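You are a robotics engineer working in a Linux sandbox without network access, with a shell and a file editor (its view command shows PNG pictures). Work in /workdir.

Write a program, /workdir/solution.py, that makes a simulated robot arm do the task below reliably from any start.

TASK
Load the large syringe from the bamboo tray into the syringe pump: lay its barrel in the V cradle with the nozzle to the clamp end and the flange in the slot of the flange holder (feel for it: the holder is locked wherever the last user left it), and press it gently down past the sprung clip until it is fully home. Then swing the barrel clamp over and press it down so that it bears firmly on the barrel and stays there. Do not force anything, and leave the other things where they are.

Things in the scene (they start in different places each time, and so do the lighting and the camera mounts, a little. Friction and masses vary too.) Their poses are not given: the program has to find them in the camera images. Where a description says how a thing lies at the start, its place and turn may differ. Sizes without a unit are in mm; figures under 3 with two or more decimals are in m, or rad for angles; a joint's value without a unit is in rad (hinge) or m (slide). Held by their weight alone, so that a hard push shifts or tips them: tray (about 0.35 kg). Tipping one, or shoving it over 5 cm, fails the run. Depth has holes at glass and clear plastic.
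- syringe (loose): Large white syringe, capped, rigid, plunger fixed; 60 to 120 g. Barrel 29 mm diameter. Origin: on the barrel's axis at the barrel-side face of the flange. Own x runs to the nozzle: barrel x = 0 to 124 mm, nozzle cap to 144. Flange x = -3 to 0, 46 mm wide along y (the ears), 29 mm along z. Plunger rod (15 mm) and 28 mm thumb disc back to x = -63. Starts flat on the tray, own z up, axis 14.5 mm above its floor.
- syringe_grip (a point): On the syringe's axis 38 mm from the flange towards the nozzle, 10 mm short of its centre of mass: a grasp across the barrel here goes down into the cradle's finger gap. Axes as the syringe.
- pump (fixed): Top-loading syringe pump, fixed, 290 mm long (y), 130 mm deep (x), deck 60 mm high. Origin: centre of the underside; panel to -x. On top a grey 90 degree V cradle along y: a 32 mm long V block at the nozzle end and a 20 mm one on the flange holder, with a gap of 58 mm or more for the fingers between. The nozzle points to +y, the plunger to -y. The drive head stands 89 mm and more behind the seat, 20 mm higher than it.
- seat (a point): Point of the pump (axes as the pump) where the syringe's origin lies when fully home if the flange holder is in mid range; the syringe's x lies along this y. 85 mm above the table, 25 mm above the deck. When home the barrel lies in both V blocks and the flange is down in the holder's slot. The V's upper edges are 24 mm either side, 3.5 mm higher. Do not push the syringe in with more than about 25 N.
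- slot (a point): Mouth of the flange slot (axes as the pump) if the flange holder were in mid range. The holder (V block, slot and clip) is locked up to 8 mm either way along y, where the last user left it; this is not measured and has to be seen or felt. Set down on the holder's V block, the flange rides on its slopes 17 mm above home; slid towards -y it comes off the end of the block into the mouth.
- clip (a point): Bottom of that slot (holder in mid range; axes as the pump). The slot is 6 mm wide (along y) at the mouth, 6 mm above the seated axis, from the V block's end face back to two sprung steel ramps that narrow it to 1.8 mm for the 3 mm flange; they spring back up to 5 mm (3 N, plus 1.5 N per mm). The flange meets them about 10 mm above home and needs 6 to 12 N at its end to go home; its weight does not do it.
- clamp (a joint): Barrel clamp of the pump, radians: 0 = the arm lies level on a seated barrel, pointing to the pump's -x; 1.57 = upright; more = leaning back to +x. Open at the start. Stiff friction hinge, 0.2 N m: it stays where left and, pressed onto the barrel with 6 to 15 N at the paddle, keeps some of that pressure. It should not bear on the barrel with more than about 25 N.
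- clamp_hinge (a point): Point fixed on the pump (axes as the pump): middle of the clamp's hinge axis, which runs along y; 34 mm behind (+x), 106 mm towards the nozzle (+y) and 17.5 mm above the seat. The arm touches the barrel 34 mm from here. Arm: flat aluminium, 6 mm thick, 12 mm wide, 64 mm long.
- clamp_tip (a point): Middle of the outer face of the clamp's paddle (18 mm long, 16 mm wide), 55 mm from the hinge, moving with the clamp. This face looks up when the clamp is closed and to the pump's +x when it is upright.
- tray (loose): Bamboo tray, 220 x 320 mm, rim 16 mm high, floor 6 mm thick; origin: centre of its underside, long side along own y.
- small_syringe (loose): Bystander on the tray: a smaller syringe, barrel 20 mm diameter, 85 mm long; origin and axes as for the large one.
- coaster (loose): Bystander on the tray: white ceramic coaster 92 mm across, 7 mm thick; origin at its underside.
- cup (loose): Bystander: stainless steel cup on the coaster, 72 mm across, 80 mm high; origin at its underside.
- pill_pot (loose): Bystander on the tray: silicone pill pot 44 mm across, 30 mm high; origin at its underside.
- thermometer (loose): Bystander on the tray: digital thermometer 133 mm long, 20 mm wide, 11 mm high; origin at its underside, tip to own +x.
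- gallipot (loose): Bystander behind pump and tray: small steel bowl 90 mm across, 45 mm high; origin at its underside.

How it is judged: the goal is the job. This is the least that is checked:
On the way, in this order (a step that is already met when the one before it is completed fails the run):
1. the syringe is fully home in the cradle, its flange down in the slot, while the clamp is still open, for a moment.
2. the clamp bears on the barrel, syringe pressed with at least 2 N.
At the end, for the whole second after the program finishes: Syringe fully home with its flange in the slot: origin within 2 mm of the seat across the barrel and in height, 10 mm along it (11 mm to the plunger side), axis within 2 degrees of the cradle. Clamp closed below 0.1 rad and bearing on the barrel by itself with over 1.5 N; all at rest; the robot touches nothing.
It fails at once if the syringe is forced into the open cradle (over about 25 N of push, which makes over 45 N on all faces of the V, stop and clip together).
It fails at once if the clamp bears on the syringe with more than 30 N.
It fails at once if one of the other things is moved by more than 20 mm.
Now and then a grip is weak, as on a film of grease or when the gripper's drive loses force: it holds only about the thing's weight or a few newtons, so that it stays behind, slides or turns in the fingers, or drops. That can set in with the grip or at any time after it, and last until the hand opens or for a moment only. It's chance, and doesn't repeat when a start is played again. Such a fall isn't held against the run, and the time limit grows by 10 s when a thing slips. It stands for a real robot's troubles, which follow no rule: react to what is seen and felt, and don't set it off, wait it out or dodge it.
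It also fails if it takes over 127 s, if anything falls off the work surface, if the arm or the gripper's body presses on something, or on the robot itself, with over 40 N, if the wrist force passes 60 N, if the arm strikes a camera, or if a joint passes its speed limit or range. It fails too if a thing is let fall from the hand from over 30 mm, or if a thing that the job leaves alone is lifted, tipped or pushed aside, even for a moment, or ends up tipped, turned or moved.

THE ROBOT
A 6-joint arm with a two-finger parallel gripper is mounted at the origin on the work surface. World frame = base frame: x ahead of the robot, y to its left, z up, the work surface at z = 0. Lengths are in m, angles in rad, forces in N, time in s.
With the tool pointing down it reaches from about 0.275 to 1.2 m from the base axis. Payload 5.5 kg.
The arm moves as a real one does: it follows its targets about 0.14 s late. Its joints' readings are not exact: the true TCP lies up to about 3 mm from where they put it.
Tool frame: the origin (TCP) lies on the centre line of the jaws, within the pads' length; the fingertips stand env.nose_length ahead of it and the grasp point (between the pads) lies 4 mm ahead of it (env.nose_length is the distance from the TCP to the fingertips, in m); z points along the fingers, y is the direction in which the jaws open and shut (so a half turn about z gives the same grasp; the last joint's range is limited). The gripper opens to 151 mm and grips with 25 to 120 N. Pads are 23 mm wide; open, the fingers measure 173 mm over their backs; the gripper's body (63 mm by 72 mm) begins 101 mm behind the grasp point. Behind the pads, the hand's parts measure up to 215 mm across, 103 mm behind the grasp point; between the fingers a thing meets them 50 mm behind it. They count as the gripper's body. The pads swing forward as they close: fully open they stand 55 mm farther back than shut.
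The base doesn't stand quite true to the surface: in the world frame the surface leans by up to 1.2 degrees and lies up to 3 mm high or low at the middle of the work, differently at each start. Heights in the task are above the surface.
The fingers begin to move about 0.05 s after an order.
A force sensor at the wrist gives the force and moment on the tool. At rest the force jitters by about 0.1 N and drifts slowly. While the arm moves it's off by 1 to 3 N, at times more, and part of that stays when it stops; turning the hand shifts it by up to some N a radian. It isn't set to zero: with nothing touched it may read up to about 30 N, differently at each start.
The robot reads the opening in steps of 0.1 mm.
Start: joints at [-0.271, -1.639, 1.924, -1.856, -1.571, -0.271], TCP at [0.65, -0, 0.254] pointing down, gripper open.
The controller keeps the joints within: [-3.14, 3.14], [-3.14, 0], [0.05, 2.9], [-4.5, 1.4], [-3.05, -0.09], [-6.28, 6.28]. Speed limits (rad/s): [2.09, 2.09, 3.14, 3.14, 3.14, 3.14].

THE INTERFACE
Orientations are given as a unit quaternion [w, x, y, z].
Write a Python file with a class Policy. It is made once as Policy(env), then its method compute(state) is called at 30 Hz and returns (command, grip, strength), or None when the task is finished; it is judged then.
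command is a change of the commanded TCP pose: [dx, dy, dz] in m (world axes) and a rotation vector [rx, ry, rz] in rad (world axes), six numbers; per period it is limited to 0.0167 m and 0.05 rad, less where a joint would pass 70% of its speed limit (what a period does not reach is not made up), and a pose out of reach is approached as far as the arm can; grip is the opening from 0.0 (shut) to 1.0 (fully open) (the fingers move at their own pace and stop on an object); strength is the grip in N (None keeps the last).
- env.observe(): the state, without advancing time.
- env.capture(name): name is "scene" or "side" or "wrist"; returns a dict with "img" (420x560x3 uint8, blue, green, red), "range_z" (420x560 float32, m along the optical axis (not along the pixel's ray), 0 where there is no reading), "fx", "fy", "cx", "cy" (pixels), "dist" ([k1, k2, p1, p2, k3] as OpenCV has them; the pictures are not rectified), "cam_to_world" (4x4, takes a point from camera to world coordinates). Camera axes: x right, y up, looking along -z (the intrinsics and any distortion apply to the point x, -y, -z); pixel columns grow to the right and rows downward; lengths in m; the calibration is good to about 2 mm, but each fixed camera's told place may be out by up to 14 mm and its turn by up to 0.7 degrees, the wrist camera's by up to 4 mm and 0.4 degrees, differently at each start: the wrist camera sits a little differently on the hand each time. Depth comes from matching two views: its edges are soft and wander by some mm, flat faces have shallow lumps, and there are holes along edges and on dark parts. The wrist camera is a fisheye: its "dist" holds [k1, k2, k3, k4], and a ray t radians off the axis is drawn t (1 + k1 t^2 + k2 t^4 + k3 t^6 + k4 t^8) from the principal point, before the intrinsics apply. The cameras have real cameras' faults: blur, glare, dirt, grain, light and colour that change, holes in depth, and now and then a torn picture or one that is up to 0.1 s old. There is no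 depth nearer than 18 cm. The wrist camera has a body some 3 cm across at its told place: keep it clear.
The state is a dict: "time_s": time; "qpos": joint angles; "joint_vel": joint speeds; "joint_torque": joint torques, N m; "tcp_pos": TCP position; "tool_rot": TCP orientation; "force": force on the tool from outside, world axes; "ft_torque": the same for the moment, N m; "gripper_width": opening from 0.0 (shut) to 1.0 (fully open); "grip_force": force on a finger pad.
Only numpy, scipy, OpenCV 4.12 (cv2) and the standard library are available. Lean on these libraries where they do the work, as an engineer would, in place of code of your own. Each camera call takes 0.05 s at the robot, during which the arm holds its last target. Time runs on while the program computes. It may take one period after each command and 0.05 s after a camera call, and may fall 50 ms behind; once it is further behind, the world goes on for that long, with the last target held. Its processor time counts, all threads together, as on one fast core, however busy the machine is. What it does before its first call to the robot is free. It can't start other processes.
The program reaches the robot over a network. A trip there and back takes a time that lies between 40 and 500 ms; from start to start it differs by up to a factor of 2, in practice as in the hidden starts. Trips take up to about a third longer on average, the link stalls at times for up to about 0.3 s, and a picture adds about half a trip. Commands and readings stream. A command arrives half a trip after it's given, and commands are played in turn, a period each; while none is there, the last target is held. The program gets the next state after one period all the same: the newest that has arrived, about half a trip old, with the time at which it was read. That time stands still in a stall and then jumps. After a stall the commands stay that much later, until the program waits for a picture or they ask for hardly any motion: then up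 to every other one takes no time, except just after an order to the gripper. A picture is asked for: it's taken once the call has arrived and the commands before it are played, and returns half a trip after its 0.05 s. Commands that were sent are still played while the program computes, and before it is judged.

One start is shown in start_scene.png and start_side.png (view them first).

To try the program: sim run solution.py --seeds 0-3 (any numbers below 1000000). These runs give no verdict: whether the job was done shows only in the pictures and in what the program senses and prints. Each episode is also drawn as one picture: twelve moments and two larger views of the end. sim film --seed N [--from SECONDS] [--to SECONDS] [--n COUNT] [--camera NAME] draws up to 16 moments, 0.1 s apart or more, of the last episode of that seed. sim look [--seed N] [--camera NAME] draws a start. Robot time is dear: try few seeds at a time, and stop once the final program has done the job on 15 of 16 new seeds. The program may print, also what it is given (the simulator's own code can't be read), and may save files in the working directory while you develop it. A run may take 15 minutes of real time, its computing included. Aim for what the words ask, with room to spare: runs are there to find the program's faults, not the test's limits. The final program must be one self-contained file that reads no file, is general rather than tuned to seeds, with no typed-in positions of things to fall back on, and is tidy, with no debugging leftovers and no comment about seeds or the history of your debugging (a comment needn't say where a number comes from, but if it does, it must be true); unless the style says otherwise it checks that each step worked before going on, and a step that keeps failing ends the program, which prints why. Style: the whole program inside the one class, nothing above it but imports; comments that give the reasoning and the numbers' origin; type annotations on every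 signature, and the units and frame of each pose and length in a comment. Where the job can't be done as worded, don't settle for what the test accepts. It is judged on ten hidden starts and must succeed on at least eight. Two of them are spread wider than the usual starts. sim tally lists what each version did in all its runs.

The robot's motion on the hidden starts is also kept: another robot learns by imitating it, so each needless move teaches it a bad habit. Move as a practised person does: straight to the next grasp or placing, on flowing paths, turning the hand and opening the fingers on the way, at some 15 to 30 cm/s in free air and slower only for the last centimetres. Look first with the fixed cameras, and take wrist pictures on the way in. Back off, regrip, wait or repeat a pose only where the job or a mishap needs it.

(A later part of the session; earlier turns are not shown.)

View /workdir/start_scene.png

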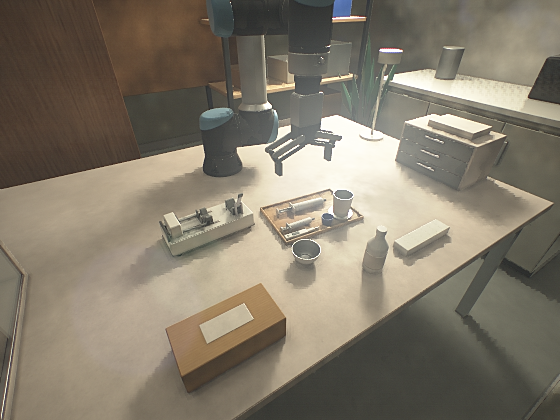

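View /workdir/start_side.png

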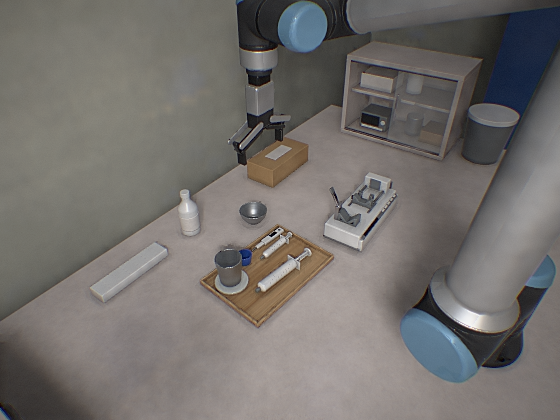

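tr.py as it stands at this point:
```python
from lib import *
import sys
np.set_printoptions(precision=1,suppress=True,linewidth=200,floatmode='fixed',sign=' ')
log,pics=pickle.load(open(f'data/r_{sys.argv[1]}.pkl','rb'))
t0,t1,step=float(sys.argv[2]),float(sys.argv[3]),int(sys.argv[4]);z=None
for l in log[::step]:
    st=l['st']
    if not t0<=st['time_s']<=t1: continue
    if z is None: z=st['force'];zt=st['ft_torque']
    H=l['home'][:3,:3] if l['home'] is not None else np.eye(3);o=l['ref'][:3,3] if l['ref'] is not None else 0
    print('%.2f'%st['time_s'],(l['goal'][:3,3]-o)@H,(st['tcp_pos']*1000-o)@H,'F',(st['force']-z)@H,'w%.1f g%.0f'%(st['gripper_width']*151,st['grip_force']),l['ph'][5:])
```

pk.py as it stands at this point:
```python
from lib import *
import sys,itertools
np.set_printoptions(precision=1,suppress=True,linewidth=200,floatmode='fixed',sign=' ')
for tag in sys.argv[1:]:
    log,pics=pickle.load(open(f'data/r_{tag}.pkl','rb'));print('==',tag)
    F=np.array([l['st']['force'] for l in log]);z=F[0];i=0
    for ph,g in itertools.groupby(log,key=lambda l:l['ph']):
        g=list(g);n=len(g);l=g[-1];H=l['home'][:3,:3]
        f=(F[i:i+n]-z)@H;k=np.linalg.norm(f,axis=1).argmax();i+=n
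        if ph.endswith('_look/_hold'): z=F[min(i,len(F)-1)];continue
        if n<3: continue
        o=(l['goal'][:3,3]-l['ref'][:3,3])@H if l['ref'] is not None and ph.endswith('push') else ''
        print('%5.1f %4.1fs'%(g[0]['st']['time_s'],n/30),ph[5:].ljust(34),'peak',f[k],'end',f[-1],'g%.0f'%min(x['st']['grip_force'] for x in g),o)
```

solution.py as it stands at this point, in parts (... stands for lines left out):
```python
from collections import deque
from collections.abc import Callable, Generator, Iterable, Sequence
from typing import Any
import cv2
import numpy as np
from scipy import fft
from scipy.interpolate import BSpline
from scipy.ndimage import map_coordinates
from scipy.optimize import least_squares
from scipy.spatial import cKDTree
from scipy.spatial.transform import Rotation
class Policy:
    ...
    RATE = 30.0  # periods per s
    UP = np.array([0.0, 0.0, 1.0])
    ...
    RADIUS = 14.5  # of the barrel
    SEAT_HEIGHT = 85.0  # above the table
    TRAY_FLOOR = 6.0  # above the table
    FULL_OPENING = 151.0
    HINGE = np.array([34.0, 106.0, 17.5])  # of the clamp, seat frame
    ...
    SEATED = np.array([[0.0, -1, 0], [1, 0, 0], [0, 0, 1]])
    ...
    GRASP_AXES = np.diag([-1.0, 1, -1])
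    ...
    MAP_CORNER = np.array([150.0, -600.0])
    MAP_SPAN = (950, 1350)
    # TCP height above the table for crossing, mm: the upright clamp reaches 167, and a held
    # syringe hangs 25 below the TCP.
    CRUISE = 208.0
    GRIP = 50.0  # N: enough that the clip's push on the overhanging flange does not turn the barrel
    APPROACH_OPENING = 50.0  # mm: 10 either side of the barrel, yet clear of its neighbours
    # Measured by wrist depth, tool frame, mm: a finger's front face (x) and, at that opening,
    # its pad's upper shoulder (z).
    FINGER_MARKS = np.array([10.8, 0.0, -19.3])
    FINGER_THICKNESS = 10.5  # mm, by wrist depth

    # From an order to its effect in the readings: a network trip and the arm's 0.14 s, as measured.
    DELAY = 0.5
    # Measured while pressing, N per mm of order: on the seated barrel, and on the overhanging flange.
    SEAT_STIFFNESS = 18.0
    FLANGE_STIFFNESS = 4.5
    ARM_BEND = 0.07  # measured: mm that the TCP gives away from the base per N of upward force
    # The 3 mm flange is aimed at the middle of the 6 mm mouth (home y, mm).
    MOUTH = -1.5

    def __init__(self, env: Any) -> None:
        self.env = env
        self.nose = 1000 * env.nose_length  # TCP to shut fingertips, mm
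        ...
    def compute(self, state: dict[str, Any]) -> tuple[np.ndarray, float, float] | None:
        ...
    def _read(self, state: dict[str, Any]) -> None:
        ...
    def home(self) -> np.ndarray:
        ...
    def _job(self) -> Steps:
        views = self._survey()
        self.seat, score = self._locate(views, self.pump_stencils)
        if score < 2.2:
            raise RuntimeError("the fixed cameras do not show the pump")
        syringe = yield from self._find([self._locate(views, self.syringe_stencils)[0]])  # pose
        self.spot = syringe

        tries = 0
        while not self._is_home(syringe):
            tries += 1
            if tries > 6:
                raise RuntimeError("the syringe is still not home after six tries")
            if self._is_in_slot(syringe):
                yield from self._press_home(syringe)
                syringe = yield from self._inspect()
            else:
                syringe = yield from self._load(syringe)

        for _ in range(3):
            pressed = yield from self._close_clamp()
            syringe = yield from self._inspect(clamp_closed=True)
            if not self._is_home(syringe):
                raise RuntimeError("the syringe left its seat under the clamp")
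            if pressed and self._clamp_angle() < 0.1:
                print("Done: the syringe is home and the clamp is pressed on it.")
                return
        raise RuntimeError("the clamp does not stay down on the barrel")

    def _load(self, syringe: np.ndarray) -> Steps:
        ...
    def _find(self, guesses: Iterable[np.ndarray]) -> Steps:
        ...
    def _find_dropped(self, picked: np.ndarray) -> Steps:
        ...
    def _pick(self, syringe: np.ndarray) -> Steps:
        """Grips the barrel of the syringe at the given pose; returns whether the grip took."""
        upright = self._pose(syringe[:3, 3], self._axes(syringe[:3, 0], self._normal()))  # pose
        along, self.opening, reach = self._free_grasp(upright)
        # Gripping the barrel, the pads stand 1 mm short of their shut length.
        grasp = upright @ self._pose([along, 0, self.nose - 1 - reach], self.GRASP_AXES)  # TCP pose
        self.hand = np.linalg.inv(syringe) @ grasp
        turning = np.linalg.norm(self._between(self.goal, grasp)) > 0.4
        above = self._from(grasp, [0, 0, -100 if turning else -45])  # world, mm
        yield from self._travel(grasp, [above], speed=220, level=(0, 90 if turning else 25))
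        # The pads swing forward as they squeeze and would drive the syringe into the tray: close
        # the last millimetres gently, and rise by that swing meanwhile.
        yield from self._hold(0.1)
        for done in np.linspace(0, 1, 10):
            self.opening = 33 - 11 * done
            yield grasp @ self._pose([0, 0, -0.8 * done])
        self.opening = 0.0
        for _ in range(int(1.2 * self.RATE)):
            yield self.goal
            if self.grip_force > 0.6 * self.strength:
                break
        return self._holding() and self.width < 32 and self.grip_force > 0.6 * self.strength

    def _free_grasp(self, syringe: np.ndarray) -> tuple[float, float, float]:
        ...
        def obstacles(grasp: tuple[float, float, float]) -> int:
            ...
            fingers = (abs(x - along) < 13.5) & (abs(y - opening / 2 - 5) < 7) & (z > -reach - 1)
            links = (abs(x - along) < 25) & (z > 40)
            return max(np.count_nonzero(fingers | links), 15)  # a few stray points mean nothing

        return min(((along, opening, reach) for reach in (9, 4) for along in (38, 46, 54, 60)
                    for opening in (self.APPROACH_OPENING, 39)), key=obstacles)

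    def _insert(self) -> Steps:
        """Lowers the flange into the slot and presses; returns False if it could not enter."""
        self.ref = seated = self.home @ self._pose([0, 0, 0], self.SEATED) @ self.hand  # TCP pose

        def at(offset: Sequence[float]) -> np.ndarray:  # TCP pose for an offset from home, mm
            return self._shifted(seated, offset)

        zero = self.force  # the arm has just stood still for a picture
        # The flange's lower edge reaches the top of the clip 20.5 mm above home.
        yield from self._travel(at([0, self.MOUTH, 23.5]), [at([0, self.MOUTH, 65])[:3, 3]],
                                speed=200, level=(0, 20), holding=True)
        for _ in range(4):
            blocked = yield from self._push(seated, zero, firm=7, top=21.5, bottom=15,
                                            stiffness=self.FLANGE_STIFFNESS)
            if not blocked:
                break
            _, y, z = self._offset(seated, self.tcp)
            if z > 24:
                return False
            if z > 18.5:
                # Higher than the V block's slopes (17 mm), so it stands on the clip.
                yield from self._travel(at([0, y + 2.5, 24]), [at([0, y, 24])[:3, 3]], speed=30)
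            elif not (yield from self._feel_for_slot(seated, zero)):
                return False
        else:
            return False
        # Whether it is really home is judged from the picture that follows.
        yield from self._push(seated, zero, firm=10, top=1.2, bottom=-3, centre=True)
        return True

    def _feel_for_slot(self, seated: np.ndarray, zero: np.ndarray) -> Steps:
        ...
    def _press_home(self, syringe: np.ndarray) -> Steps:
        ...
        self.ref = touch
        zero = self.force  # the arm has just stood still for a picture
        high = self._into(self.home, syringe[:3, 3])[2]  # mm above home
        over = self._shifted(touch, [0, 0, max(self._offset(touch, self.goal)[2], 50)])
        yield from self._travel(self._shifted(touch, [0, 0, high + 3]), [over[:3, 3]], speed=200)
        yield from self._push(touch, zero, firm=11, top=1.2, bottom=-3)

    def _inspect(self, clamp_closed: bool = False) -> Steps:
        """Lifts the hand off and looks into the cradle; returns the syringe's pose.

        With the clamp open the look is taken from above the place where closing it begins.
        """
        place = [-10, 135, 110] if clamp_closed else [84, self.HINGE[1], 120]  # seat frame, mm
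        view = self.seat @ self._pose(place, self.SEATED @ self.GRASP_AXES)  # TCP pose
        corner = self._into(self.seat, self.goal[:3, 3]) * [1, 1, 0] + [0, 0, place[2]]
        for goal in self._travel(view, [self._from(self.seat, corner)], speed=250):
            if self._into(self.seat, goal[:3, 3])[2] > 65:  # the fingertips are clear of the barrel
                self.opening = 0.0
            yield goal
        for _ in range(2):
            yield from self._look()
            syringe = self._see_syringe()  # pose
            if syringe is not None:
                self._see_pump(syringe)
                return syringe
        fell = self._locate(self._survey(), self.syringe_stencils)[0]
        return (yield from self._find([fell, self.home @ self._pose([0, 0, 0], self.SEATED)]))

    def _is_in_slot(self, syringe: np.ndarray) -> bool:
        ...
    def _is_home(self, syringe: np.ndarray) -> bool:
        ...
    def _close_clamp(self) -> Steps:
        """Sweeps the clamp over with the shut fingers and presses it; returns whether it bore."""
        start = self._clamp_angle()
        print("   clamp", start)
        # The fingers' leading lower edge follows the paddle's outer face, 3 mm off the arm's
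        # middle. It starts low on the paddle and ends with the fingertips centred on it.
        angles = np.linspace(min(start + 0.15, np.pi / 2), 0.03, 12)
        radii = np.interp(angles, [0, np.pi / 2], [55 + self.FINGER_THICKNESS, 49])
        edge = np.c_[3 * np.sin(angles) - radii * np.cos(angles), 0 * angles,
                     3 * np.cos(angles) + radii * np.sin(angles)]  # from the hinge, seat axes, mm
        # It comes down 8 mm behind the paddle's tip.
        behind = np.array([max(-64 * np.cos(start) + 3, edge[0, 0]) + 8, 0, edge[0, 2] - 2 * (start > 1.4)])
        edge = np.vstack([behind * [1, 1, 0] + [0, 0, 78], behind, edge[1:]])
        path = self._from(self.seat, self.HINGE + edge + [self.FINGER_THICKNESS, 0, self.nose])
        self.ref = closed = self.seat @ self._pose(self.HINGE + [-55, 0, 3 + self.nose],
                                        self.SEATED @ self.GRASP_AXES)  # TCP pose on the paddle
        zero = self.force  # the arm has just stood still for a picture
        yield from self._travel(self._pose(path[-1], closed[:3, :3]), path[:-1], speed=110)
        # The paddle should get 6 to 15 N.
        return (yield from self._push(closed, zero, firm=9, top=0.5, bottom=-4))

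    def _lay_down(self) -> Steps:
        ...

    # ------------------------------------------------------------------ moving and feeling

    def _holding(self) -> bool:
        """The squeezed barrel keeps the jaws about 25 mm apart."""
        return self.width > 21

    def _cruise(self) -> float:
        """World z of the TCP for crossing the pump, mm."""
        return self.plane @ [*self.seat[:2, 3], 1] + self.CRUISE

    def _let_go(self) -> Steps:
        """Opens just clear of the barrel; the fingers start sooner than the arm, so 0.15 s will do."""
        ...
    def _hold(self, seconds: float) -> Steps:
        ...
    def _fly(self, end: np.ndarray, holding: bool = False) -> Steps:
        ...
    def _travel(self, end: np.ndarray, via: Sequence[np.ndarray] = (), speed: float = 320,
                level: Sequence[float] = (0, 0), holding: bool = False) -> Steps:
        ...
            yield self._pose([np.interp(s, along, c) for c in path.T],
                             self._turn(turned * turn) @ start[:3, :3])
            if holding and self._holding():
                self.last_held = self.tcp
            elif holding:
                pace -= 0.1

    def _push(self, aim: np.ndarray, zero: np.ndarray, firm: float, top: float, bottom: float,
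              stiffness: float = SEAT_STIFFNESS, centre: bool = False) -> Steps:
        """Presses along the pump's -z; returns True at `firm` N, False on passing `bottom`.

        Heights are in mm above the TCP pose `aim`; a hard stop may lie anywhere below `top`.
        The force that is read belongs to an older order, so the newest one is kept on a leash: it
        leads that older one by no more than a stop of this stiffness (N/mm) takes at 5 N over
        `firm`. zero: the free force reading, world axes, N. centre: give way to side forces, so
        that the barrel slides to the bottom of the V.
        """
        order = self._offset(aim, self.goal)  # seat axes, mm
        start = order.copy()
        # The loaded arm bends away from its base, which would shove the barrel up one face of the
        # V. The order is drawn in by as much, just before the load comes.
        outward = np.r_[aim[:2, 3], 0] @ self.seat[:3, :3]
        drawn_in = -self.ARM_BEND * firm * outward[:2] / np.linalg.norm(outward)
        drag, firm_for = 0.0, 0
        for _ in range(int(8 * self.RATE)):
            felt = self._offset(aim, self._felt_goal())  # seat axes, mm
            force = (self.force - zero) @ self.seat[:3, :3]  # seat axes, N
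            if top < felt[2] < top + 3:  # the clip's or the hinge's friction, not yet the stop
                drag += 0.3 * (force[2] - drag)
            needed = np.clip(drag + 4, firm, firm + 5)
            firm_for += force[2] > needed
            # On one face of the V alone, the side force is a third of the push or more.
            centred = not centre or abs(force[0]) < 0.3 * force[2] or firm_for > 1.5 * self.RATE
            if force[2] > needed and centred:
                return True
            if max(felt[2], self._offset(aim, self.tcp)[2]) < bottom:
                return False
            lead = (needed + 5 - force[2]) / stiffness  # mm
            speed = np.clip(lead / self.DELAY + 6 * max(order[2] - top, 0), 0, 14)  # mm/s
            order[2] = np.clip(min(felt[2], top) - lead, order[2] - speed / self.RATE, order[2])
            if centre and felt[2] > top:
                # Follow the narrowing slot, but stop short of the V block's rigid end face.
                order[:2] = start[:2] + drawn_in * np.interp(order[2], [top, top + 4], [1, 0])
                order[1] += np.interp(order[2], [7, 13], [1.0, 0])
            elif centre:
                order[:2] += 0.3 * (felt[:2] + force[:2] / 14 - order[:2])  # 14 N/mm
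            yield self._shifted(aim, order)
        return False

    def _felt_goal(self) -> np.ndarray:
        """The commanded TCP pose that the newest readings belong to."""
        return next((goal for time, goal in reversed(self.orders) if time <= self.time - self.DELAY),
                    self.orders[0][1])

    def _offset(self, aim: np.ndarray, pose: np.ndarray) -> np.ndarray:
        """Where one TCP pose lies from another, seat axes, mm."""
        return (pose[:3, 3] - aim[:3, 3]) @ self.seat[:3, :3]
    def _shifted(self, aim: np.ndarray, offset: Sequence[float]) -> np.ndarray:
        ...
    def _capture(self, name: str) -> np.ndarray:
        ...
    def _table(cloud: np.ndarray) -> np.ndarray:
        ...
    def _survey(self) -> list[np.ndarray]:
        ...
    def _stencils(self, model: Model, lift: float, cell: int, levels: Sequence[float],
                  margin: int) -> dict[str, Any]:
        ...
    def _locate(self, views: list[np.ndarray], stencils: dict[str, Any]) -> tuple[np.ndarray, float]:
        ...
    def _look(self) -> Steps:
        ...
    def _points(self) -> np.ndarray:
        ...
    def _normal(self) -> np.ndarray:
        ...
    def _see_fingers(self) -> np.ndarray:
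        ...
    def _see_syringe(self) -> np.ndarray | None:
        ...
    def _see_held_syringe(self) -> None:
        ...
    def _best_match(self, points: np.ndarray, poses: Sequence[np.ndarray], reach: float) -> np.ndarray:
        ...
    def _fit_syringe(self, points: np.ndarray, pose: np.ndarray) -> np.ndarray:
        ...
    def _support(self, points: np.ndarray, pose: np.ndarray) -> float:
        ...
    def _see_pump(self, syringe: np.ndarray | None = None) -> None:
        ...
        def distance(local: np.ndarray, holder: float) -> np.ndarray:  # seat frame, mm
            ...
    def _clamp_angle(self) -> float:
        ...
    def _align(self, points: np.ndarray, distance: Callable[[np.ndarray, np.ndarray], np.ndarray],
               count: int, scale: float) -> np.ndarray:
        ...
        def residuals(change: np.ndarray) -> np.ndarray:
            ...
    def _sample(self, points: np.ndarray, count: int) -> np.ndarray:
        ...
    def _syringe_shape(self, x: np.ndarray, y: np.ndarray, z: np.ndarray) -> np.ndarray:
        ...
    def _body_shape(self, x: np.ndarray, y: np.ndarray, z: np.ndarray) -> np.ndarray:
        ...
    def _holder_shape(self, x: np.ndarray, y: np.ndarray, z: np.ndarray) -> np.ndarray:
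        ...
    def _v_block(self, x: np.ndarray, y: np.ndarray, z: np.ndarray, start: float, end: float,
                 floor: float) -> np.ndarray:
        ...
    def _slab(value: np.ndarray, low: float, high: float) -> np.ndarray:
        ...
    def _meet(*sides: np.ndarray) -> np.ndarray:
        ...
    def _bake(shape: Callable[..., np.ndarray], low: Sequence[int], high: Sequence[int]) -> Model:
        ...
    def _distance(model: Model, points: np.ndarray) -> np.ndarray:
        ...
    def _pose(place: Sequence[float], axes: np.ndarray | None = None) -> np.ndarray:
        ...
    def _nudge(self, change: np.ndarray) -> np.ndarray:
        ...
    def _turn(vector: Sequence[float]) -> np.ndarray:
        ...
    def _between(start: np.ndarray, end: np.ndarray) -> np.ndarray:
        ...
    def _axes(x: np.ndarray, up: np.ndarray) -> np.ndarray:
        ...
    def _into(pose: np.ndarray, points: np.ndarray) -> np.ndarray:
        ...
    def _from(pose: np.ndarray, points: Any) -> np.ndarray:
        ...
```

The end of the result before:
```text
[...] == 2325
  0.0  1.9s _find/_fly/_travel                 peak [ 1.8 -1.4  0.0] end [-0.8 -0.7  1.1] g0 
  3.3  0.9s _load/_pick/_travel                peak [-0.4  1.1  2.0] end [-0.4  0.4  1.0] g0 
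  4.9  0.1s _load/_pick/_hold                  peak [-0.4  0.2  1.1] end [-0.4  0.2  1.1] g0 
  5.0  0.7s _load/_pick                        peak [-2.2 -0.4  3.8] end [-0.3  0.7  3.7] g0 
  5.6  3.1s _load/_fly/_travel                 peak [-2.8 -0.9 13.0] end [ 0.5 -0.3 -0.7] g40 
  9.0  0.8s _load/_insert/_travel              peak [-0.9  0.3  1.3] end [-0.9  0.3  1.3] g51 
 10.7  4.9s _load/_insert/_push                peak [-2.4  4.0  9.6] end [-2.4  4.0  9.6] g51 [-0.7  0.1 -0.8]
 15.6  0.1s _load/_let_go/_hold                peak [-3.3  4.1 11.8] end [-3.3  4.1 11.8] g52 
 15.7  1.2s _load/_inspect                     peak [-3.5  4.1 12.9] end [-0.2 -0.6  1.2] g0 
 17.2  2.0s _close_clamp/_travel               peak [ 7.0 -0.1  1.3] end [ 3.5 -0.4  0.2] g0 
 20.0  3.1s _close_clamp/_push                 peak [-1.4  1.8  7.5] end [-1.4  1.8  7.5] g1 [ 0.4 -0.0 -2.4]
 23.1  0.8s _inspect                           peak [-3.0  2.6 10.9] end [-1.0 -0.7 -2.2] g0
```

```bash
cd /workdir; python3 tr.py 8950 10.3 17.5 4; python3 tr.py 2325 10.3 16.5 5;  python3 tr.py 2325 19.5 23.5 6
```

```text
10.57 [ -4.7  13.2 100.8] [ -5.0  13.8 102.2] F [ 0.0  0.0  0.0] w25.3 g51 _load/_insert/_travel
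10.70 [-3.5  9.4 90.5] [ -5.0  13.8 102.2] F [-0.1 -0.0  0.1] w25.3 g51 _load/_insert/_travel
10.82 [-1.9  4.4 73.5] [ -5.0  13.8 102.2] F [-0.1 -0.3 -0.0] w25.3 g51 _load/_insert/_travel
10.97 [-0.7  0.6 53.8] [ -4.9  13.8 102.2] F [ 0.0 -0.1  0.3] w25.3 g51 _load/_insert/_travel
11.09 [-0.1 -1.1 36.1] [ -4.5  13.0 100.2] F [-0.0  0.1  0.8] w25.3 g51 _load/_insert/_travel
11.22 [-0.0 -1.5 25.1] [-3.5 10.0 91.7] F [-0.5  0.0  1.2] w25.3 g51 _load/_insert/_travel
11.37 [-0.0 -1.5 22.6] [-2.0  5.2 75.2] F [-0.9  0.1  0.5] w25.3 g51 _load/_insert/_push
11.50 [-0.0 -1.5 21.4] [-0.8  1.4 56.4] F [ 1.0 -0.1 -0.6] w25.3 g51 _load/_insert/_push
11.62 [-0.0 -1.5 20.6] [-0.3 -0.6 40.2] F [ 0.1 -0.5 -0.8] w25.3 g51 _load/_insert/_push
11.77 [-0.0 -1.5 19.9] [-0.2 -1.5 27.9] F [ 0.1 -0.2 -1.1] w25.3 g51 _load/_insert/_push
11.90 [-0.0 -1.5 19.1] [-0.2 -1.6 23.4] F [-0.1 -0.5 -0.0] w25.3 g51 _load/_insert/_push
12.03 [-0.0 -1.5 18.6] [-0.1 -1.6 21.7] F [ 0.2 -0.3  0.0] w25.3 g51 _load/_insert/_push
12.16 [-0.0 -1.5 18.1] [-0.1 -1.5 20.8] F [ 0.1  0.1  0.1] w25.3 g51 _load/_insert/_push
12.30 [-0.0 -1.5 17.3] [-0.1 -1.5 20.0] F [-0.0 -0.2 -0.0] w25.3 g51 _load/_insert/_push
12.43 [-0.0 -1.5 16.6] [-0.1 -1.5 19.3] F [-0.1 -0.1  0.1] w25.3 g51 _load/_insert/_push
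12.56 [ 0.0 -1.5 15.9] [-0.1 -1.5 18.7] F [-0.0  0.0 -0.1] w25.3 g51 _load/_insert/_push
12.69 [-0.0 -1.5 15.5] [-0.0 -1.5 18.1] F [ 0.0  0.1  0.3] w25.3 g51 _load/_insert/_push
12.83 [-0.0 -1.5 14.7] [-0.0 -1.5 17.4] F [ 0.2 -0.1 -0.0] w25.3 g51 _load/_insert/_push
12.97 [-0.0 -1.5 14.1] [-0.1 -1.5 16.7] F [-0.1 -0.0  0.4] w25.3 g51 _load/_insert/_push
13.10 [-0.0 -1.5 13.4] [-0.1 -1.5 16.0] F [-0.2 -0.0  0.1] w25.3 g51 _load/_insert/_push
13.23 [-0.0 -1.5 12.7] [-0.1 -1.5 15.4] F [-0.1  0.1  0.3] w25.3 g51 _load/_insert/_push
13.35 [-0.0 -1.3 11.6] [-0.1 -1.5 14.9] F [-0.2 -0.0  0.4] w25.3 g51 _load/_insert/_push
13.50 [-0.0 -1.0  9.8] [-0.1 -1.5 14.1] F [-0.3 -0.0  0.1] w25.3 g51 _load/_insert/_push
13.62 [-0.0 -0.7  7.9] [-0.0 -1.5 13.5] F [-0.1  0.8  0.5] w25.3 g51 _load/_insert/_push
13.75 [-0.0 -0.5  6.0] [ 0.0 -1.4 13.0] F [-0.1  1.1  0.9] w25.3 g51 _load/_insert/_push
13.89 [-0.1 -0.6  4.2] [ 0.1 -1.1 12.0] F [-0.0  2.2  1.6] w25.3 g51 _load/_insert/_push
14.03 [-0.3 -0.9  2.4] [ 0.1 -0.7 10.4] F [-0.4  2.7  2.4] w25.3 g51 _load/_insert/_push
14.16 [-0.4 -1.0  1.6] [ 0.2 -0.5  8.6] F [ 0.2  0.5  3.0] w25.3 g51 _load/_insert/_push
14.29 [-0.5 -1.0  1.2] [ 0.2 -0.4  6.8] F [-0.6 -1.0  4.3] w25.3 g51 _load/_insert/_push
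14.43 [-0.5 -1.0  1.0] [ 0.0 -0.6  4.6] F [ 0.3  0.2  1.8] w25.3 g51 _load/_insert/_push
14.57 [-0.5 -1.0  0.8] [-0.1 -0.7  3.0] F [ 0.5  1.3  2.2] w25.3 g51 _load/_insert/_push
14.69 [-0.5 -1.0  0.7] [-0.2 -0.7  2.1] F [ 0.3  2.2  1.9] w25.3 g51 _load/_insert/_push
14.82 [-0.5 -1.0  0.5] [-0.3 -0.7  1.6] F [ 0.5  2.3  1.9] w25.3 g51 _load/_insert/_push
14.97 [-0.4 -0.9  0.3] [-0.3 -0.8  1.3] F [ 0.2  2.5  2.0] w25.3 g51 _load/_insert/_push
15.08 [-0.4 -0.9  0.1] [-0.3 -0.8  1.1] F [ 0.3  2.2  2.0] w25.3 g51 _load/_insert/_push
15.23 [-0.4 -0.9 -0.1] [-0.3 -0.8  0.9] F [ 0.3  2.4  2.0] w25.3 g51 _load/_insert/_push
15.37 [-0.4 -0.8 -0.3] [-0.3 -0.7  0.7] F [ 0.3  2.1  2.1] w25.3 g51 _load/_insert/_push
15.50 [-0.4 -0.8 -0.5] [-0.3 -0.7  0.5] F [-0.1  1.9  2.1] w25.3 g51 _load/_insert/_push
15.62 [-0.4 -0.8 -0.6] [-0.3 -0.7  0.3] F [-0.2  1.7  1.9] w25.3 g51 _load/_insert/_push
15.77 [-0.5 -0.8 -0.7] [-0.3 -0.7  0.1] F [-0.9  0.2  3.9] w25.3 g51 _load/_insert/_push
15.88 [-0.4 -0.8 -0.9] [-0.4 -0.8 -0.2] F [ 0.1 -0.7  2.0] w28.5 g7 _load/_insert/_push
16.03 [-0.4 -0.8 -1.1] [-0.4 -0.8 -0.3] F [ 0.1 -0.4  1.7] w28.5 g6 _load/_insert/_push
16.17 [-0.4 -0.8 -1.3] [-0.4 -0.7 -0.5] F [-0.1 -0.3  1.8] w28.5 g6 _load/_insert/_push
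16.28 [-0.4 -0.8 -1.5] [-0.4 -0.8 -0.6] F [ 0.2 -0.2  1.5] w28.5 g6 _load/_insert/_push
16.43 [-0.7 -1.0 -1.5] [-0.5 -0.8 -0.6] F [-6.3 -3.3 11.7] w25.3 g52 _load/_insert/_push
16.56 [-0.9 -1.1 -1.5] [-0.4 -0.8 -0.7] F [-8.3 -5.0 16.0] w25.3 g53 _load/_insert/_push
16.70 [-1.0 -1.2 -1.5] [-0.4 -0.7 -0.8] F [-10.2  -6.7  20.7] w25.3 g54 _load/_insert/_push
16.83 [-1.2 -1.3 -1.5] [-0.4 -0.7 -0.8] F [-11.2  -7.4  23.1] w25.3 g54 _load/_insert/_push
16.96 [-1.3 -1.3 -1.5] [-0.5 -0.8 -0.8] F [-9.1 -5.5 20.5] w25.3 g54 _load/_insert/_push
17.08 [-1.4 -1.4 -1.5] [-0.5 -0.8 -0.8] F [-6.8 -3.6 17.3] w25.3 g53 _load/_insert/_push
17.22 [-1.4 -1.4 -1.5] [-0.6 -0.8 -0.8] F [-5.1 -2.1 14.7] w25.3 g53 _load/_insert/_push
17.37 [-1.4 -1.4 -1.5] [-0.7 -0.9 -0.8] F [-3.3 -0.8 12.5] w25.3 g53 _load/_let_go/_hold
17.50 [-1.4 -1.3  2.2] [-0.8 -0.9 -0.8] F [-2.1  0.3 10.3] w25.3 g52 _load/_inspect
10.34 [  0.1   1.1  50.3] [   1.1   23.7  109.4] F [ 0.0  0.0  0.0] w25.5 g51 _load/_insert/_travel
10.52 [ 0.0 -1.4 29.7] [   1.0   18.8  100.3] F [ 0.3 -0.0  0.5] w25.5 g51 _load/_insert/_travel
10.68 [-0.0 -1.5 23.0] [  0.6  10.8  82.1] F [-0.1 -0.1  0.4] w25.5 g51 _load/_insert/_push
10.84 [-0.0 -1.5 21.4] [  0.3   3.2  58.0] F [-0.3 -0.6  0.1] w25.5 g51 _load/_insert/_push
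11.02 [-0.0 -1.5 20.5] [-0.0 -0.7 35.1] F [ 0.8  0.2 -1.5] w25.5 g51 _load/_insert/_push
11.18 [-0.0 -1.5 19.5] [-0.2 -1.3 24.6] F [ 0.1 -0.5 -0.8] w25.5 g51 _load/_insert/_push
11.35 [-0.0 -1.5 18.8] [-0.1 -1.4 21.8] F [ 0.4 -0.5 -0.5] w25.5 g51 _load/_insert/_push
11.37 [-0.0 -1.5 18.7] [-0.1 -1.4 21.7] F [ 0.5 -0.5 -0.7] w25.5 g51 _load/_insert/_push
11.68 [ 0.0 -1.5 18.4] [-0.1 -1.5 19.8] F [ 0.8 -0.7 -0.5] w25.5 g51 _load/_insert/_push
11.85 [-0.0 -1.5 17.5] [-0.1 -1.5 19.5] F [ 0.7 -0.8 -0.5] w25.5 g51 _load/_insert/_push
12.02 [-0.0 -1.5 16.6] [-0.0 -1.5 19.0] F [ 0.7 -0.5 -0.6] w25.5 g51 _load/_insert/_push
12.18 [-0.0 -1.5 15.8] [-0.0 -1.5 18.7] F [ 0.6 -0.7 -0.7] w25.5 g51 _load/_insert/_push
12.35 [-0.0 -1.5 14.9] [-0.0 -1.5 17.9] F [ 0.7 -0.7 -0.6] w25.5 g51 _load/_insert/_push
12.51 [-0.0 -1.5 14.2] [-0.1 -1.5 17.1] F [ 0.4 -0.6 -0.4] w25.5 g51 _load/_insert/_push
12.68 [-0.0 -1.5 13.3] [-0.1 -1.4 16.2] F [ 0.7  0.7 -0.0] w25.5 g51 _load/_insert/_push
12.84 [-0.0 -1.5 12.7] [-0.0 -1.3 15.4] F [ 0.7  2.3  1.1] w25.5 g51 _load/_insert/_push
13.02 [-0.0 -1.1 10.7] [ 0.0 -1.2 14.4] F [ 0.9  3.0  1.5] w25.5 g51 _load/_insert/_push
13.18 [-0.0 -0.7  8.4] [ 0.0 -1.2 13.6] F [ 0.6  3.3  1.8] w25.5 g51 _load/_insert/_push
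13.34 [-0.0 -0.5  6.1] [ 0.0 -1.2 12.9] F [ 0.7  3.3  2.0] w25.5 g51 _load/_insert/_push
13.52 [-0.2 -0.4  3.7] [ 0.0 -0.8 11.0] F [ 0.5  3.8  2.2] w25.5 g51 _load/_insert/_push
13.68 [-0.6 -0.3  1.9] [ 0.0 -0.4  8.7] F [ 0.6  4.3  2.3] w25.5 g51 _load/_insert/_push
13.85 [-0.7 -0.3  1.3] [-0.0 -0.2  6.4] F [ 0.6  2.9  0.7] w25.5 g51 _load/_insert/_push
14.02 [-0.7 -0.3  1.0] [-0.2 -0.2  4.2] F [ 0.9  2.2  0.6] w25.5 g51 _load/_insert/_push
14.18 [-0.7 -0.3  0.7] [-0.5 -0.2  2.3] F [ 0.7  1.3  1.0] w25.5 g51 _load/_insert/_push
14.33 [-0.7 -0.3  0.5] [-0.6 -0.2  1.5] F [ 0.6  1.0  1.0] w25.5 g51 _load/_insert/_push
14.52 [-0.7 -0.2  0.3] [-0.6 -0.2  1.1] F [ 0.3  0.9  0.9] w25.5 g51 _load/_insert/_push
14.68 [-0.7 -0.2  0.0] [-0.6 -0.2  0.8] F [ 0.2  0.9  0.9] w25.5 g51 _load/_insert/_push
14.85 [-0.7 -0.2 -0.2] [-0.6 -0.2  0.6] F [ 0.4  1.0  1.2] w25.5 g51 _load/_insert/_push
15.02 [-0.6 -0.2 -0.4] [-0.6 -0.1  0.4] F [ 0.6  1.0  1.7] w25.5 g51 _load/_insert/_push
15.18 [-0.6 -0.1 -0.6] [-0.5 -0.1  0.2] F [ 0.5  1.7  2.6] w25.5 g51 _load/_insert/_push
15.35 [-0.6 -0.1 -0.7] [-0.4 -0.1  0.1] F [ 0.0  2.3  5.5] w25.5 g51 _load/_insert/_push
15.51 [-0.7  0.0 -0.7] [-0.4 -0.1  0.0] F [-1.2  3.1  8.2] w25.5 g52 _load/_insert/_push
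15.68 [-0.7  0.1 -0.8] [-0.3 -0.1 -0.1] F [-2.4  3.8 11.1] w25.5 g52 _load/_let_go/_hold
15.83 [-0.7  0.1  5.5] [-0.3 -0.1 -0.1] F [-2.8  3.8 12.4] w25.5 g52 _load/_inspect
16.02 [  0.9   1.2  27.4] [-0.3 -0.1 -0.1] F [-2.7  3.3 12.2] w25.5 g52 _load/_inspect
16.18 [  8.4   6.5  58.2] [-0.7  0.1 -0.7] F [ 0.3 -0.6 -0.0] w41.9 g0 _load/_inspect
16.34 [ 26.6  19.3  86.6] [-0.9  0.2  3.8] F [ 0.1 -0.9 -1.3] w41.9 g0 _load/_inspect
19.52 [  8.3   0.0  20.4] [53.7 -0.0 47.4] F [ 0.0  0.0  0.0] w-0.0 g2 _close_clamp/_travel
19.72 [ 2.7  0.0  8.7] [33.4 -0.1 42.2] F [ 0.9 -0.7  2.6] w-0.0 g2 _close_clamp/_travel
19.93 [ 0.6 -0.0  2.4] [17.0 -0.2 30.4] F [ 0.2 -0.1  4.0] w-0.0 g2 _close_clamp/_travel
20.12 [ 0.4 -0.0  1.0] [ 7.3 -0.2 17.5] F [-0.9 -0.4  5.4] w-0.0 g2 _close_clamp/_push
20.32 [ 0.4 -0.0  0.5] [ 2.8 -0.2  7.5] F [-1.5 -0.3  5.4] w-0.0 g2 _close_clamp/_push
20.52 [ 0.4 -0.0  0.2] [ 1.1 -0.2  2.8] F [-1.7 -0.5  6.1] w-0.0 g1 _close_clamp/_push
20.71 [ 0.4 -0.0 -0.0] [ 1.0 -0.2  1.4] F [-2.1 -0.6  6.0] w-0.0 g1 _close_clamp/_push
20.93 [ 0.4  0.0 -0.2] [ 0.9 -0.2  0.9] F [-2.0 -0.2  6.1] w-0.0 g1 _close_clamp/_push
21.12 [ 0.4 -0.0 -0.5] [ 0.9 -0.2  0.6] F [-2.2 -0.3  6.0] w-0.0 g1 _close_clamp/_push
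21.32 [ 0.4  0.0 -0.7] [ 0.9 -0.2  0.4] F [-2.1 -0.3  6.2] w-0.0 g1 _close_clamp/_push
21.52 [ 0.4 -0.0 -0.9] [ 0.9 -0.2  0.1] F [-2.1 -0.3  6.2] w-0.0 g1 _close_clamp/_push
21.71 [ 0.4 -0.0 -1.1] [ 0.9 -0.1 -0.1] F [-2.3 -0.3  6.3] w-0.0 g1 _close_clamp/_push
21.92 [ 0.4  0.0 -1.4] [ 0.9 -0.1 -0.3] F [-2.3 -0.1  6.2] w-0.0 g1 _close_clamp/_push
22.12 [ 0.4  0.0 -1.6] [ 0.9 -0.1 -0.5] F [-2.2 -0.2  6.0] w-0.0 g1 _close_clamp/_push
22.32 [ 0.4  0.0 -1.8] [ 0.9 -0.1 -0.8] F [-2.4 -0.0  6.2] w-0.0 g1 _close_clamp/_push
22.52 [ 0.4  0.0 -2.0] [ 0.9 -0.1 -1.0] F [-2.6 -0.2  6.4] w-0.0 g2 _close_clamp/_push
22.73 [ 0.4  0.0 -2.2] [ 0.9 -0.1 -1.2] F [-2.9  0.2  7.2] w-0.0 g2 _close_clamp/_push
22.93 [ 0.4  0.0 -2.3] [ 0.9 -0.1 -1.4] F [-3.8  1.0  9.2] w-0.0 g3 _close_clamp/_push
23.12 [ 0.4 -0.0 -2.4] [ 1.0 -0.2 -1.5] F [-5.2  1.6 11.9] w-0.0 g4 _close_clamp/_push
23.32 [  0.5   0.3  10.8] [ 1.0 -0.2 -1.6] F [-6.2  2.1 13.9] w-0.0 g5 _inspect
```

```bash
cd /workdir; python3 - <<'E'
s=open('solution.py').read()
a=s.index("    def _insert(self)");b=s.index("    def _inspect(")
s=s[:a]+'''    def _seated(self, offset: Sequence[float] = (0, 0, 0)) -> np.ndarray:
        """The TCP pose that holds the syringe level at an offset from home (seat axes, mm)."""
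        return self.home @ self._pose(offset, self.SEATED) @ self.hand

    def _insert(self) -> Steps:
        """Lowers the flange into the slot and presses; returns False if it could not enter."""
        zero = self.force  # N; the arm has just stood still for a picture
        self.ref = self._seated()
        # The flange's lower edge reaches the top of the clip 20.5 mm above home.
        yield from self._travel(self._seated([0, self.MOUTH, 23]), [self._seated([0, self.MOUTH, 65])[:3, 3]],
                                speed=200, level=(0, 20), holding=True)
        for _ in range(4):
            if (yield from self._enter_mouth(zero)):
                # Whether it is really home is judged from the picture that follows.
                yield from self._push(self._seated(), zero, firm=10, top=0.9, gripping=True)
                return True
            height = self._offset(self._seated(), self.tcp)[2]  # mm above home
            if height > 24 or not self._holding():
                return False
            if height > 18:
                print("The flange stands on the clip; moving it forward.")
                corner = self._seated([0, self.MOUTH, 23])[:3, 3]  # world, mm
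                self.holder += 2.5
                yield from self._travel(self._seated([0, self.MOUTH, 23]), [corner], speed=30)
            else:
                print("The flange stands on the V block; feeling for the slot.")
                if not (yield from self._feel_for_slot(zero)):
                    return False
        return False

    def _enter_mouth(self, zero: np.ndarray) -> Steps:
        """Lowers the flange past the clip's top (20.5 mm above home) and the V's slopes (17 mm).

        Returns False if it is held up. zero: the free force reading, world axes, N.
        """
        height = self._offset(self._seated(), self.goal)[2]  # ordered, mm above home
        for _ in range(int(5 * self.RATE)):
            felt = max(self._offset(self._seated(), pose)[2] for pose in (self._felt_goal(), self.tcp))
            _, along, up = (self.force - zero) @ self.seat[:3, :3]  # seat axes, N
            # The clip's steep ramps push as much along the barrel as up; an obstacle only up.
            if up - max(along, 0) > 3.5:
                return False
            if felt < 14.5:
                return True
            # The overhanging flange gives at some 4 N/mm, so a lead of 3.2 mm stays under 15 N.
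            height = max(height - 6 / self.RATE, min(felt, 22) - 3.2, 10)  # 6 mm/s
            yield self._seated([0, self.MOUTH, height])
        return False

    def _feel_for_slot(self, zero: np.ndarray) -> Steps:
        """Slides a flange that stands on the V block back until it meets the sprung clip.

        Returns whether it was felt. zero: the free force reading, world axes, N.
        """
        height = 18.7  # mm above home: off the V's slopes, but below the top of the clip
        yield from self._travel(self._seated([0, self.MOUTH, height]), speed=20)
        for back in np.arange(0, 18, 4 / self.RATE):  # the holder's range is 16 mm; 4 mm/s
            yield self._seated([0, self.MOUTH - back, height])
            _, along, up = (self.force - zero) @ self.seat[:3, :3]  # seat axes, N
            if along > max(up, 2):  # the clip is preloaded with 3 N
                # At this height the ramp meets the flange 2.5 mm behind its home.
                self.holder += self._offset(self._seated(), self.tcp)[1] + 2.7
                yield from self._travel(self._seated([0, self.MOUTH, height]), speed=20)
                return True
        return False

    def _reseat(self, syringe: np.ndarray) -> Steps:
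        """Grips a syringe (pose) that stands high in the slot again, levels it and presses."""
        print("The syringe stands high in the slot; pressing it home.")
        zero = self.force  # N; the arm has just stood still for a picture
        # The slot has kept the ears level, and seen among the holder's parts their roll is unsure.
        syringe = self._pose(syringe[:3, 3], self._axes(syringe[:3, 0], self.seat[:3, 2]))
        self.opening = self.APPROACH_OPENING
        if (yield from self._pick(syringe)):
            self.ref = self._seated()
            height = self._into(self.home, syringe[:3, 3])[2] + 1  # mm above home
            yield from self._travel(self._seated([0, self._slot_line(height), height]), speed=25)
            yield from self._push(self._seated(), zero, firm=10, top=1.5, gripping=True)
        yield from self._let_go()

    def _slot_line(self, height: float) -> float:
        """Home y of the flange at a height above home, mm.

        It follows the narrowing slot, but stops 0.5 mm short of the V block's rigid end face;
        the clip closes that gap when the hand lets go.
        """
        return float(np.interp(height, [7, 13], [-0.5, self.MOUTH]))

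'''+s[b:]
a=s.index("    def _push(");b=s.index("    def _felt_goal(")
s=s[:a]+'''    def _push(self, aim: np.ndarray, zero: np.ndarray, firm: float, top: float,
              gripping: bool = False) -> Steps:
        """Presses along the pump's -z, on the clamp or with the syringe; returns True at `firm` N.

        A hard stop is expected at the TCP pose `aim`, and no more than `top` mm above it. The
        force that is read belongs to an older order, so the newest one is kept on a leash: it
        leads that older one by no more than the stop takes at 5 N over `firm`.
        zero: the free force reading, world axes, N.
        """
        order = self._offset(aim, self.goal)  # seat axes, mm
        # The loaded arm bends away from its base, which would shove the barrel up one face of the
        # V. The order is drawn in by as much, just before the load comes.
        outward = np.r_[aim[:2, 3], 0] @ self.seat[:3, :3]
        drawn_in = -self.ARM_BEND * firm * outward[:2] / np.linalg.norm(outward)  # seat x, y, mm
        drag, firm_for = 0.0, 0
        for _ in range(int(8 * self.RATE)):
            felt = self._offset(aim, self._felt_goal())  # seat axes, mm
            force = (self.force - zero) @ self.seat[:3, :3]  # seat axes, N
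            if top + 0.5 < felt[2] < top + 3:  # the clip's or the hinge's friction, not yet the stop
                drag += 0.3 * (force[2] - drag)
            needed = np.clip(drag + 4, firm, firm + 4)
            firm_for += force[2] > needed
            # On one face of the V alone, the side force is a third of the push or more.
            centred = not gripping or abs(force[0]) < 0.3 * force[2] or firm_for > self.RATE
            if force[2] > needed and centred:
                return True
            # A slack grip presses nothing, and would jolt the seat if its force came back.
            slack = gripping and not self._gripping() and order[2] < top + 3
            if slack or max(felt[2], self._offset(aim, self.tcp)[2]) < -4:
                return False
            lead = (needed + 5 - force[2]) / self.STIFFNESS  # mm; negative eases off
            if lead < 0 and felt[2] < top:
                order[2] = max(order[2], felt[2] - lead)
            speed = np.clip(lead / self.DELAY + 6 * max(order[2] - top, 0), 0, 14 * (lead > 0))  # mm/s
            order[2] = np.clip(min(felt[2], top) - lead, order[2] - speed / self.RATE, order[2])
            if gripping and felt[2] > top:
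                share = np.interp(order[2], [top, top + 4], [1, 0])
                order[:2] += 0.5 * ([0, self._slot_line(order[2])] + share * drawn_in - order[:2])
            elif gripping:
                # Give way to side forces, so that the barrel slides to the bottom of the V.
                order[:2] += 0.3 * (felt[:2] + force[:2] / 14 - order[:2])  # 14 N/mm
            yield self._shifted(aim, order)
        return False

'''+s[b:]
s=s.replace("""    # Measured while pressing, N per mm of order: on the seated barrel, and on the overhanging flange.
    SEAT_STIFFNESS = 18.0
    FLANGE_STIFFNESS = 4.5
""","""    STIFFNESS = 18.0  # measured: N per mm of order, pressing on the seat or the closed clamp
""")
s=s.replace("self._press_home(syringe)","self._reseat(syringe)").replace("firm=9, top=0.5, bottom=-4","firm=9, top=-0.3").replace("[10.8, 0.0, -19.3]","[11.5, 0.0, -18.8]")
s=s.replace("place = [-10, 135, 110] if","place = [-21, self.HINGE[1], 125] if")
s=s.replace("""            if self.grip_force > 0.6 * self.strength:
                break
        return self._holding() and self.width < 32 and self.grip_force > 0.6 * self.strength
""","""            if self._gripping():
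                return self.width < 32
        return False
""").replace("""    def _cruise(self)""","""    def _gripping(self) -> bool:
        return self._holding() and self.grip_force > 0.6 * self.strength

    def _cruise(self)""")
s=s.replace("""        turning = np.linalg.norm(self._between(self.goal, grasp)) > 0.4
        above = self._from(grasp, [0, 0, -100 if turning else -45])  # world, mm
        yield from self._travel(grasp, [above], speed=220, level=(0, 90 if turning else 25))
""","""        # If the hand has far to go or to turn, it does so before it comes down.
        far = (np.linalg.norm(self._between(self.goal, grasp)) > 0.4
               or np.linalg.norm((grasp - self.goal)[:2, 3]) > 50)
        above = self._from(grasp, [0, 0, -110 if far else -45])  # world, mm
        yield from self._travel(grasp, [above], speed=220, level=(0, 90 if far else 25))
""")
s=s.replace("self.hand = np.linalg.inv(syringe) @ grasp\n","self.hand = np.linalg.inv(syringe) @ grasp @ self._pose([0, 0, -0.8])\n")
open('solution.py','w').write(s)
E
cat > miss.py <<'E'

_B2 = Policy
class Policy(_B2):
    def _insert(s):
        if not hasattr(s,'again'): s.holder += 4.5
        s.again=1
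        r = yield from super()._insert()
        return r
E
cat > miss2.py <<'E'

_B2 = Policy
class Policy(_B2):
    def _push(s,*a,**k):
        if not hasattr(s,'again'):
            s.again=1; return False
        r = yield from super()._push(*a,**k)
        return r
E
F='support|paddle|drawn|locate|fingers'
cat solution.py hook.py miss.py > dev.py; cat solution.py hook.py miss2.py > dev2.py; sim run dev.py --seeds 3 | grep -v -E "$F" | tee o.txt; sim run dev2.py --seeds 5 | grep -v -E "$F"; python3 pk.py 5261 7645
```

```text
seed 3: ran (26.52 s, 1.02 s of it while the program computed)
  peaks (forces smoothed over 0.04 s; joint_speed as a share of its limit): {'wrist_N': 13.28, 'joint_speed': 0.58}
  printed:
    TAG 5261
       ends [-90.77 333.82 -66.02 -77.99 438.04 -65.05]
       pump [-0.55 -2.64 -1.9 ] [ 0.31 -1.5   4.24] 3.235397206612993 0.7715625 508
       hand [37.64  0.46 13.  ] [ 0.36 -0.02 -0.61] 2988
    The flange stands on the V block; feeling for the slot.
       pump [ 0.24 -0.83 -0.4 ] [ 0.12 -0.09  0.11] 4.172638282054871 0.72 487
       ends [  0.36  -0.14   1.1    0.28 104.86   0.43]
       clamp 1.9791293072532123
       pump [0.01 0.47 0.51] [-0.21  0.12  0.08] 4.152586598136168 0.6934375 414
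       ends [  0.1   -0.7    0.69  -0.62 104.29   0.48]
    Done: the syringe is home and the clamp is pressed on it.
1 run
seed 5: ran (27.97 s, 1.14 s of it while the program computed)
  peaks (forces smoothed over 0.04 s; joint_speed as a share of its limit): {'wrist_N': 15.9, 'joint_speed': 0.53}
  printed:
    TAG 7645
       ends [-114.86  330.34  -61.77 -127.19  434.6   -60.25]
       pump [-1.28 -7.52 -3.58] [0.8  0.01 3.64] -7.0748140739039584 0.7867044738500315 561
       hand [37.83 -0.03 12.67] [ 0.57 -0.13 -0.17] 2880
       pump [-0.23 -0.07  0.12] [ 0.1  -0.31 -0.02] -5.6416793853380165 0.755 550
       ends [  0.14   1.35  11.46  -0.28 105.9    1.75]
    The syringe stands high in the slot; pressing it home.
       pump [ 0.14 -0.21 -0.01] [0.07 0.05 0.14] -5.85728239004519 0.7425 542
       ends [ -0.17  -0.44   0.27  -0.13 104.56   0.04]
       clamp 1.8348965650521514
       pump [ 0.19  0.35 -0.14] [-0.16  0.18 -0.23] -5.580473030440719 0.731875 556
       ends [ -0.37   1.54   0.3   -0.74 106.54   0.56]
    Done: the syringe is home and the clamp is pressed on it.
1 run
== 5261
  0.0  1.9s _find/_fly/_travel                 peak [ 1.7 -1.5  0.4] end [-0.4  0.6  1.1] g0 
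  3.1  0.9s _load/_pick/_travel                peak [ 1.3  0.5  1.5] end [ 0.7  0.3  1.0] g0 
  4.6  0.1s _load/_pick/_hold                  peak [ 0.5  0.3  0.5] end [ 0.7  0.2  0.0] g0 
  4.7  0.6s _load/_pick                        peak [-2.4 -1.0  9.8] end [-2.4 -1.0  9.8] g0 
  5.3  2.3s _load/_fly/_travel                 peak [-2.4 -1.3 10.5] end [ 1.7 -2.6 -1.0] g31 
  7.8  0.8s _load/_insert/_insert/_travel      peak [ 0.5  2.0  0.6] end [-0.2  1.2  0.2] g51 
  9.4  1.6s _load/_insert/_insert/_enter_mouth peak [-2.0  2.0  3.7] end [-2.0  2.0  3.7] g51 
 11.1  0.4s _load/_insert/_insert/_feel_for_slot/_travel peak [-4.0  3.2  8.1] end [ 3.1 -6.7  0.1] g51 
 11.5  1.7s _load/_insert/_insert/_feel_for_slot peak [ 3.2 -8.2 -1.4] end [-0.0  2.8 -0.2] g51 
 13.2  0.2s _load/_insert/_insert/_feel_for_slot/_travel peak [-0.2  5.2  0.7] end [-0.2  5.2  0.7] g51 
 13.4  1.2s _load/_insert/_insert/_enter_mouth peak [-0.4  5.9  1.1] end [-0.2  4.5  1.7] g51 
 14.6  2.1s _load/_insert/_insert/_push        peak [-4.5  3.0 12.9] end [-3.9  2.4 12.1] g51 [-1.1 -3.7  0.2]
 16.7  0.1s _load/_let_go/_hold                peak [-3.4  2.3 11.8] end [-2.6  2.1 10.7] g52 
 16.9  1.2s _load/_inspect                     peak [-2.2  1.9 10.4] end [ 0.1  0.7  1.2] g0 
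 18.3  2.1s _close_clamp/_travel               peak [ 8.4  0.1  8.2] end [ 3.2 -1.2  0.8] g0 
 21.1  2.1s _close_clamp/_push                 peak [-0.8  0.2  8.0] end [-0.8  0.2  8.0] g1 [ 0.4 -0.0 -1.8]
 23.2  0.8s _inspect                           peak [-1.4  0.6  9.7] end [-0.7 -0.8 -1.1] g0 
== 7645
  0.0  1.7s _find/_fly/_travel                 peak [ 2.1 -0.6  0.8] end [ 0.7  0.6  1.4] g0 
  3.0  0.9s _load/_pick/_travel                peak [ 0.2  1.6  1.8] end [ 0.6  0.1  0.8] g0 
  4.6  0.1s _load/_pick/_hold                  peak [ 0.4  1.2  0.6] end [ 0.3  0.9  0.3] g0 
  4.7  0.6s _load/_pick                        peak [-1.2  0.2  5.3] end [-0.3  0.5  4.8] g0 
  5.4  2.3s _load/_fly/_travel                 peak [-1.6  0.4  7.7] end [ 0.0  0.1 -0.5] g34 
  8.0  0.9s _load/_insert/_travel              peak [ 0.3  1.3  1.7] end [-0.1  0.5  1.0] g51 
  9.6  1.9s _load/_insert/_enter_mouth         peak [-0.1  4.5  2.9] end [-0.1  4.5  2.9] g51 
 11.5  0.1s _load/_let_go/_hold                peak [-0.3  4.9  2.9] end [-0.3  4.9  2.9] g51 
 11.6  1.1s _load/_inspect                     peak [-0.5  5.4  3.3] end [-0.6  0.8  1.8] g0 
 13.0  1.2s _reseat/_pick/_travel              peak [ 0.1 -0.2  1.5] end [-0.5 -0.2 -0.1] g0 
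 15.0  0.1s _reseat/_pick/_hold                peak [-0.6  0.7 -0.3] end [-0.6  0.7 -0.3] g0 
 15.1  0.6s _reseat/_pick                      peak [-0.6  0.3  2.2] end [-0.8  0.4  0.9] g0 
 15.7  0.4s _reseat/_travel                    peak [-1.0  0.5  1.3] end [ 0.1 -0.3 -1.4] g34 
 16.1  2.8s _reseat/_push/_push                peak [-1.6  3.8  9.2] end [-1.6  3.8  9.2] g51 [-0.7  0.5 -0.7]
 18.8  0.1s _reseat/_let_go/_hold              peak [-2.9  4.2 12.1] end [-2.9  4.2 12.1] g52 
 19.0  1.2s _inspect                           peak [-4.4  4.2 14.5] end [-1.0 -1.2  1.1] g0 
 20.4  2.0s _close_clamp/_travel               peak [ 6.0  0.5  5.9] end [ 3.2 -0.6  2.2] g0 
 23.3  1.3s _close_clamp/_push/_push           peak [-1.2  1.1  9.3] end [-1.2  1.1  9.3] g1 [ 0.4  0.0 -1.2]
 24.6  0.8s _inspect                           peak [-2.8  2.3 12.6] end [-0.1  0.0 -0.1] g0
```

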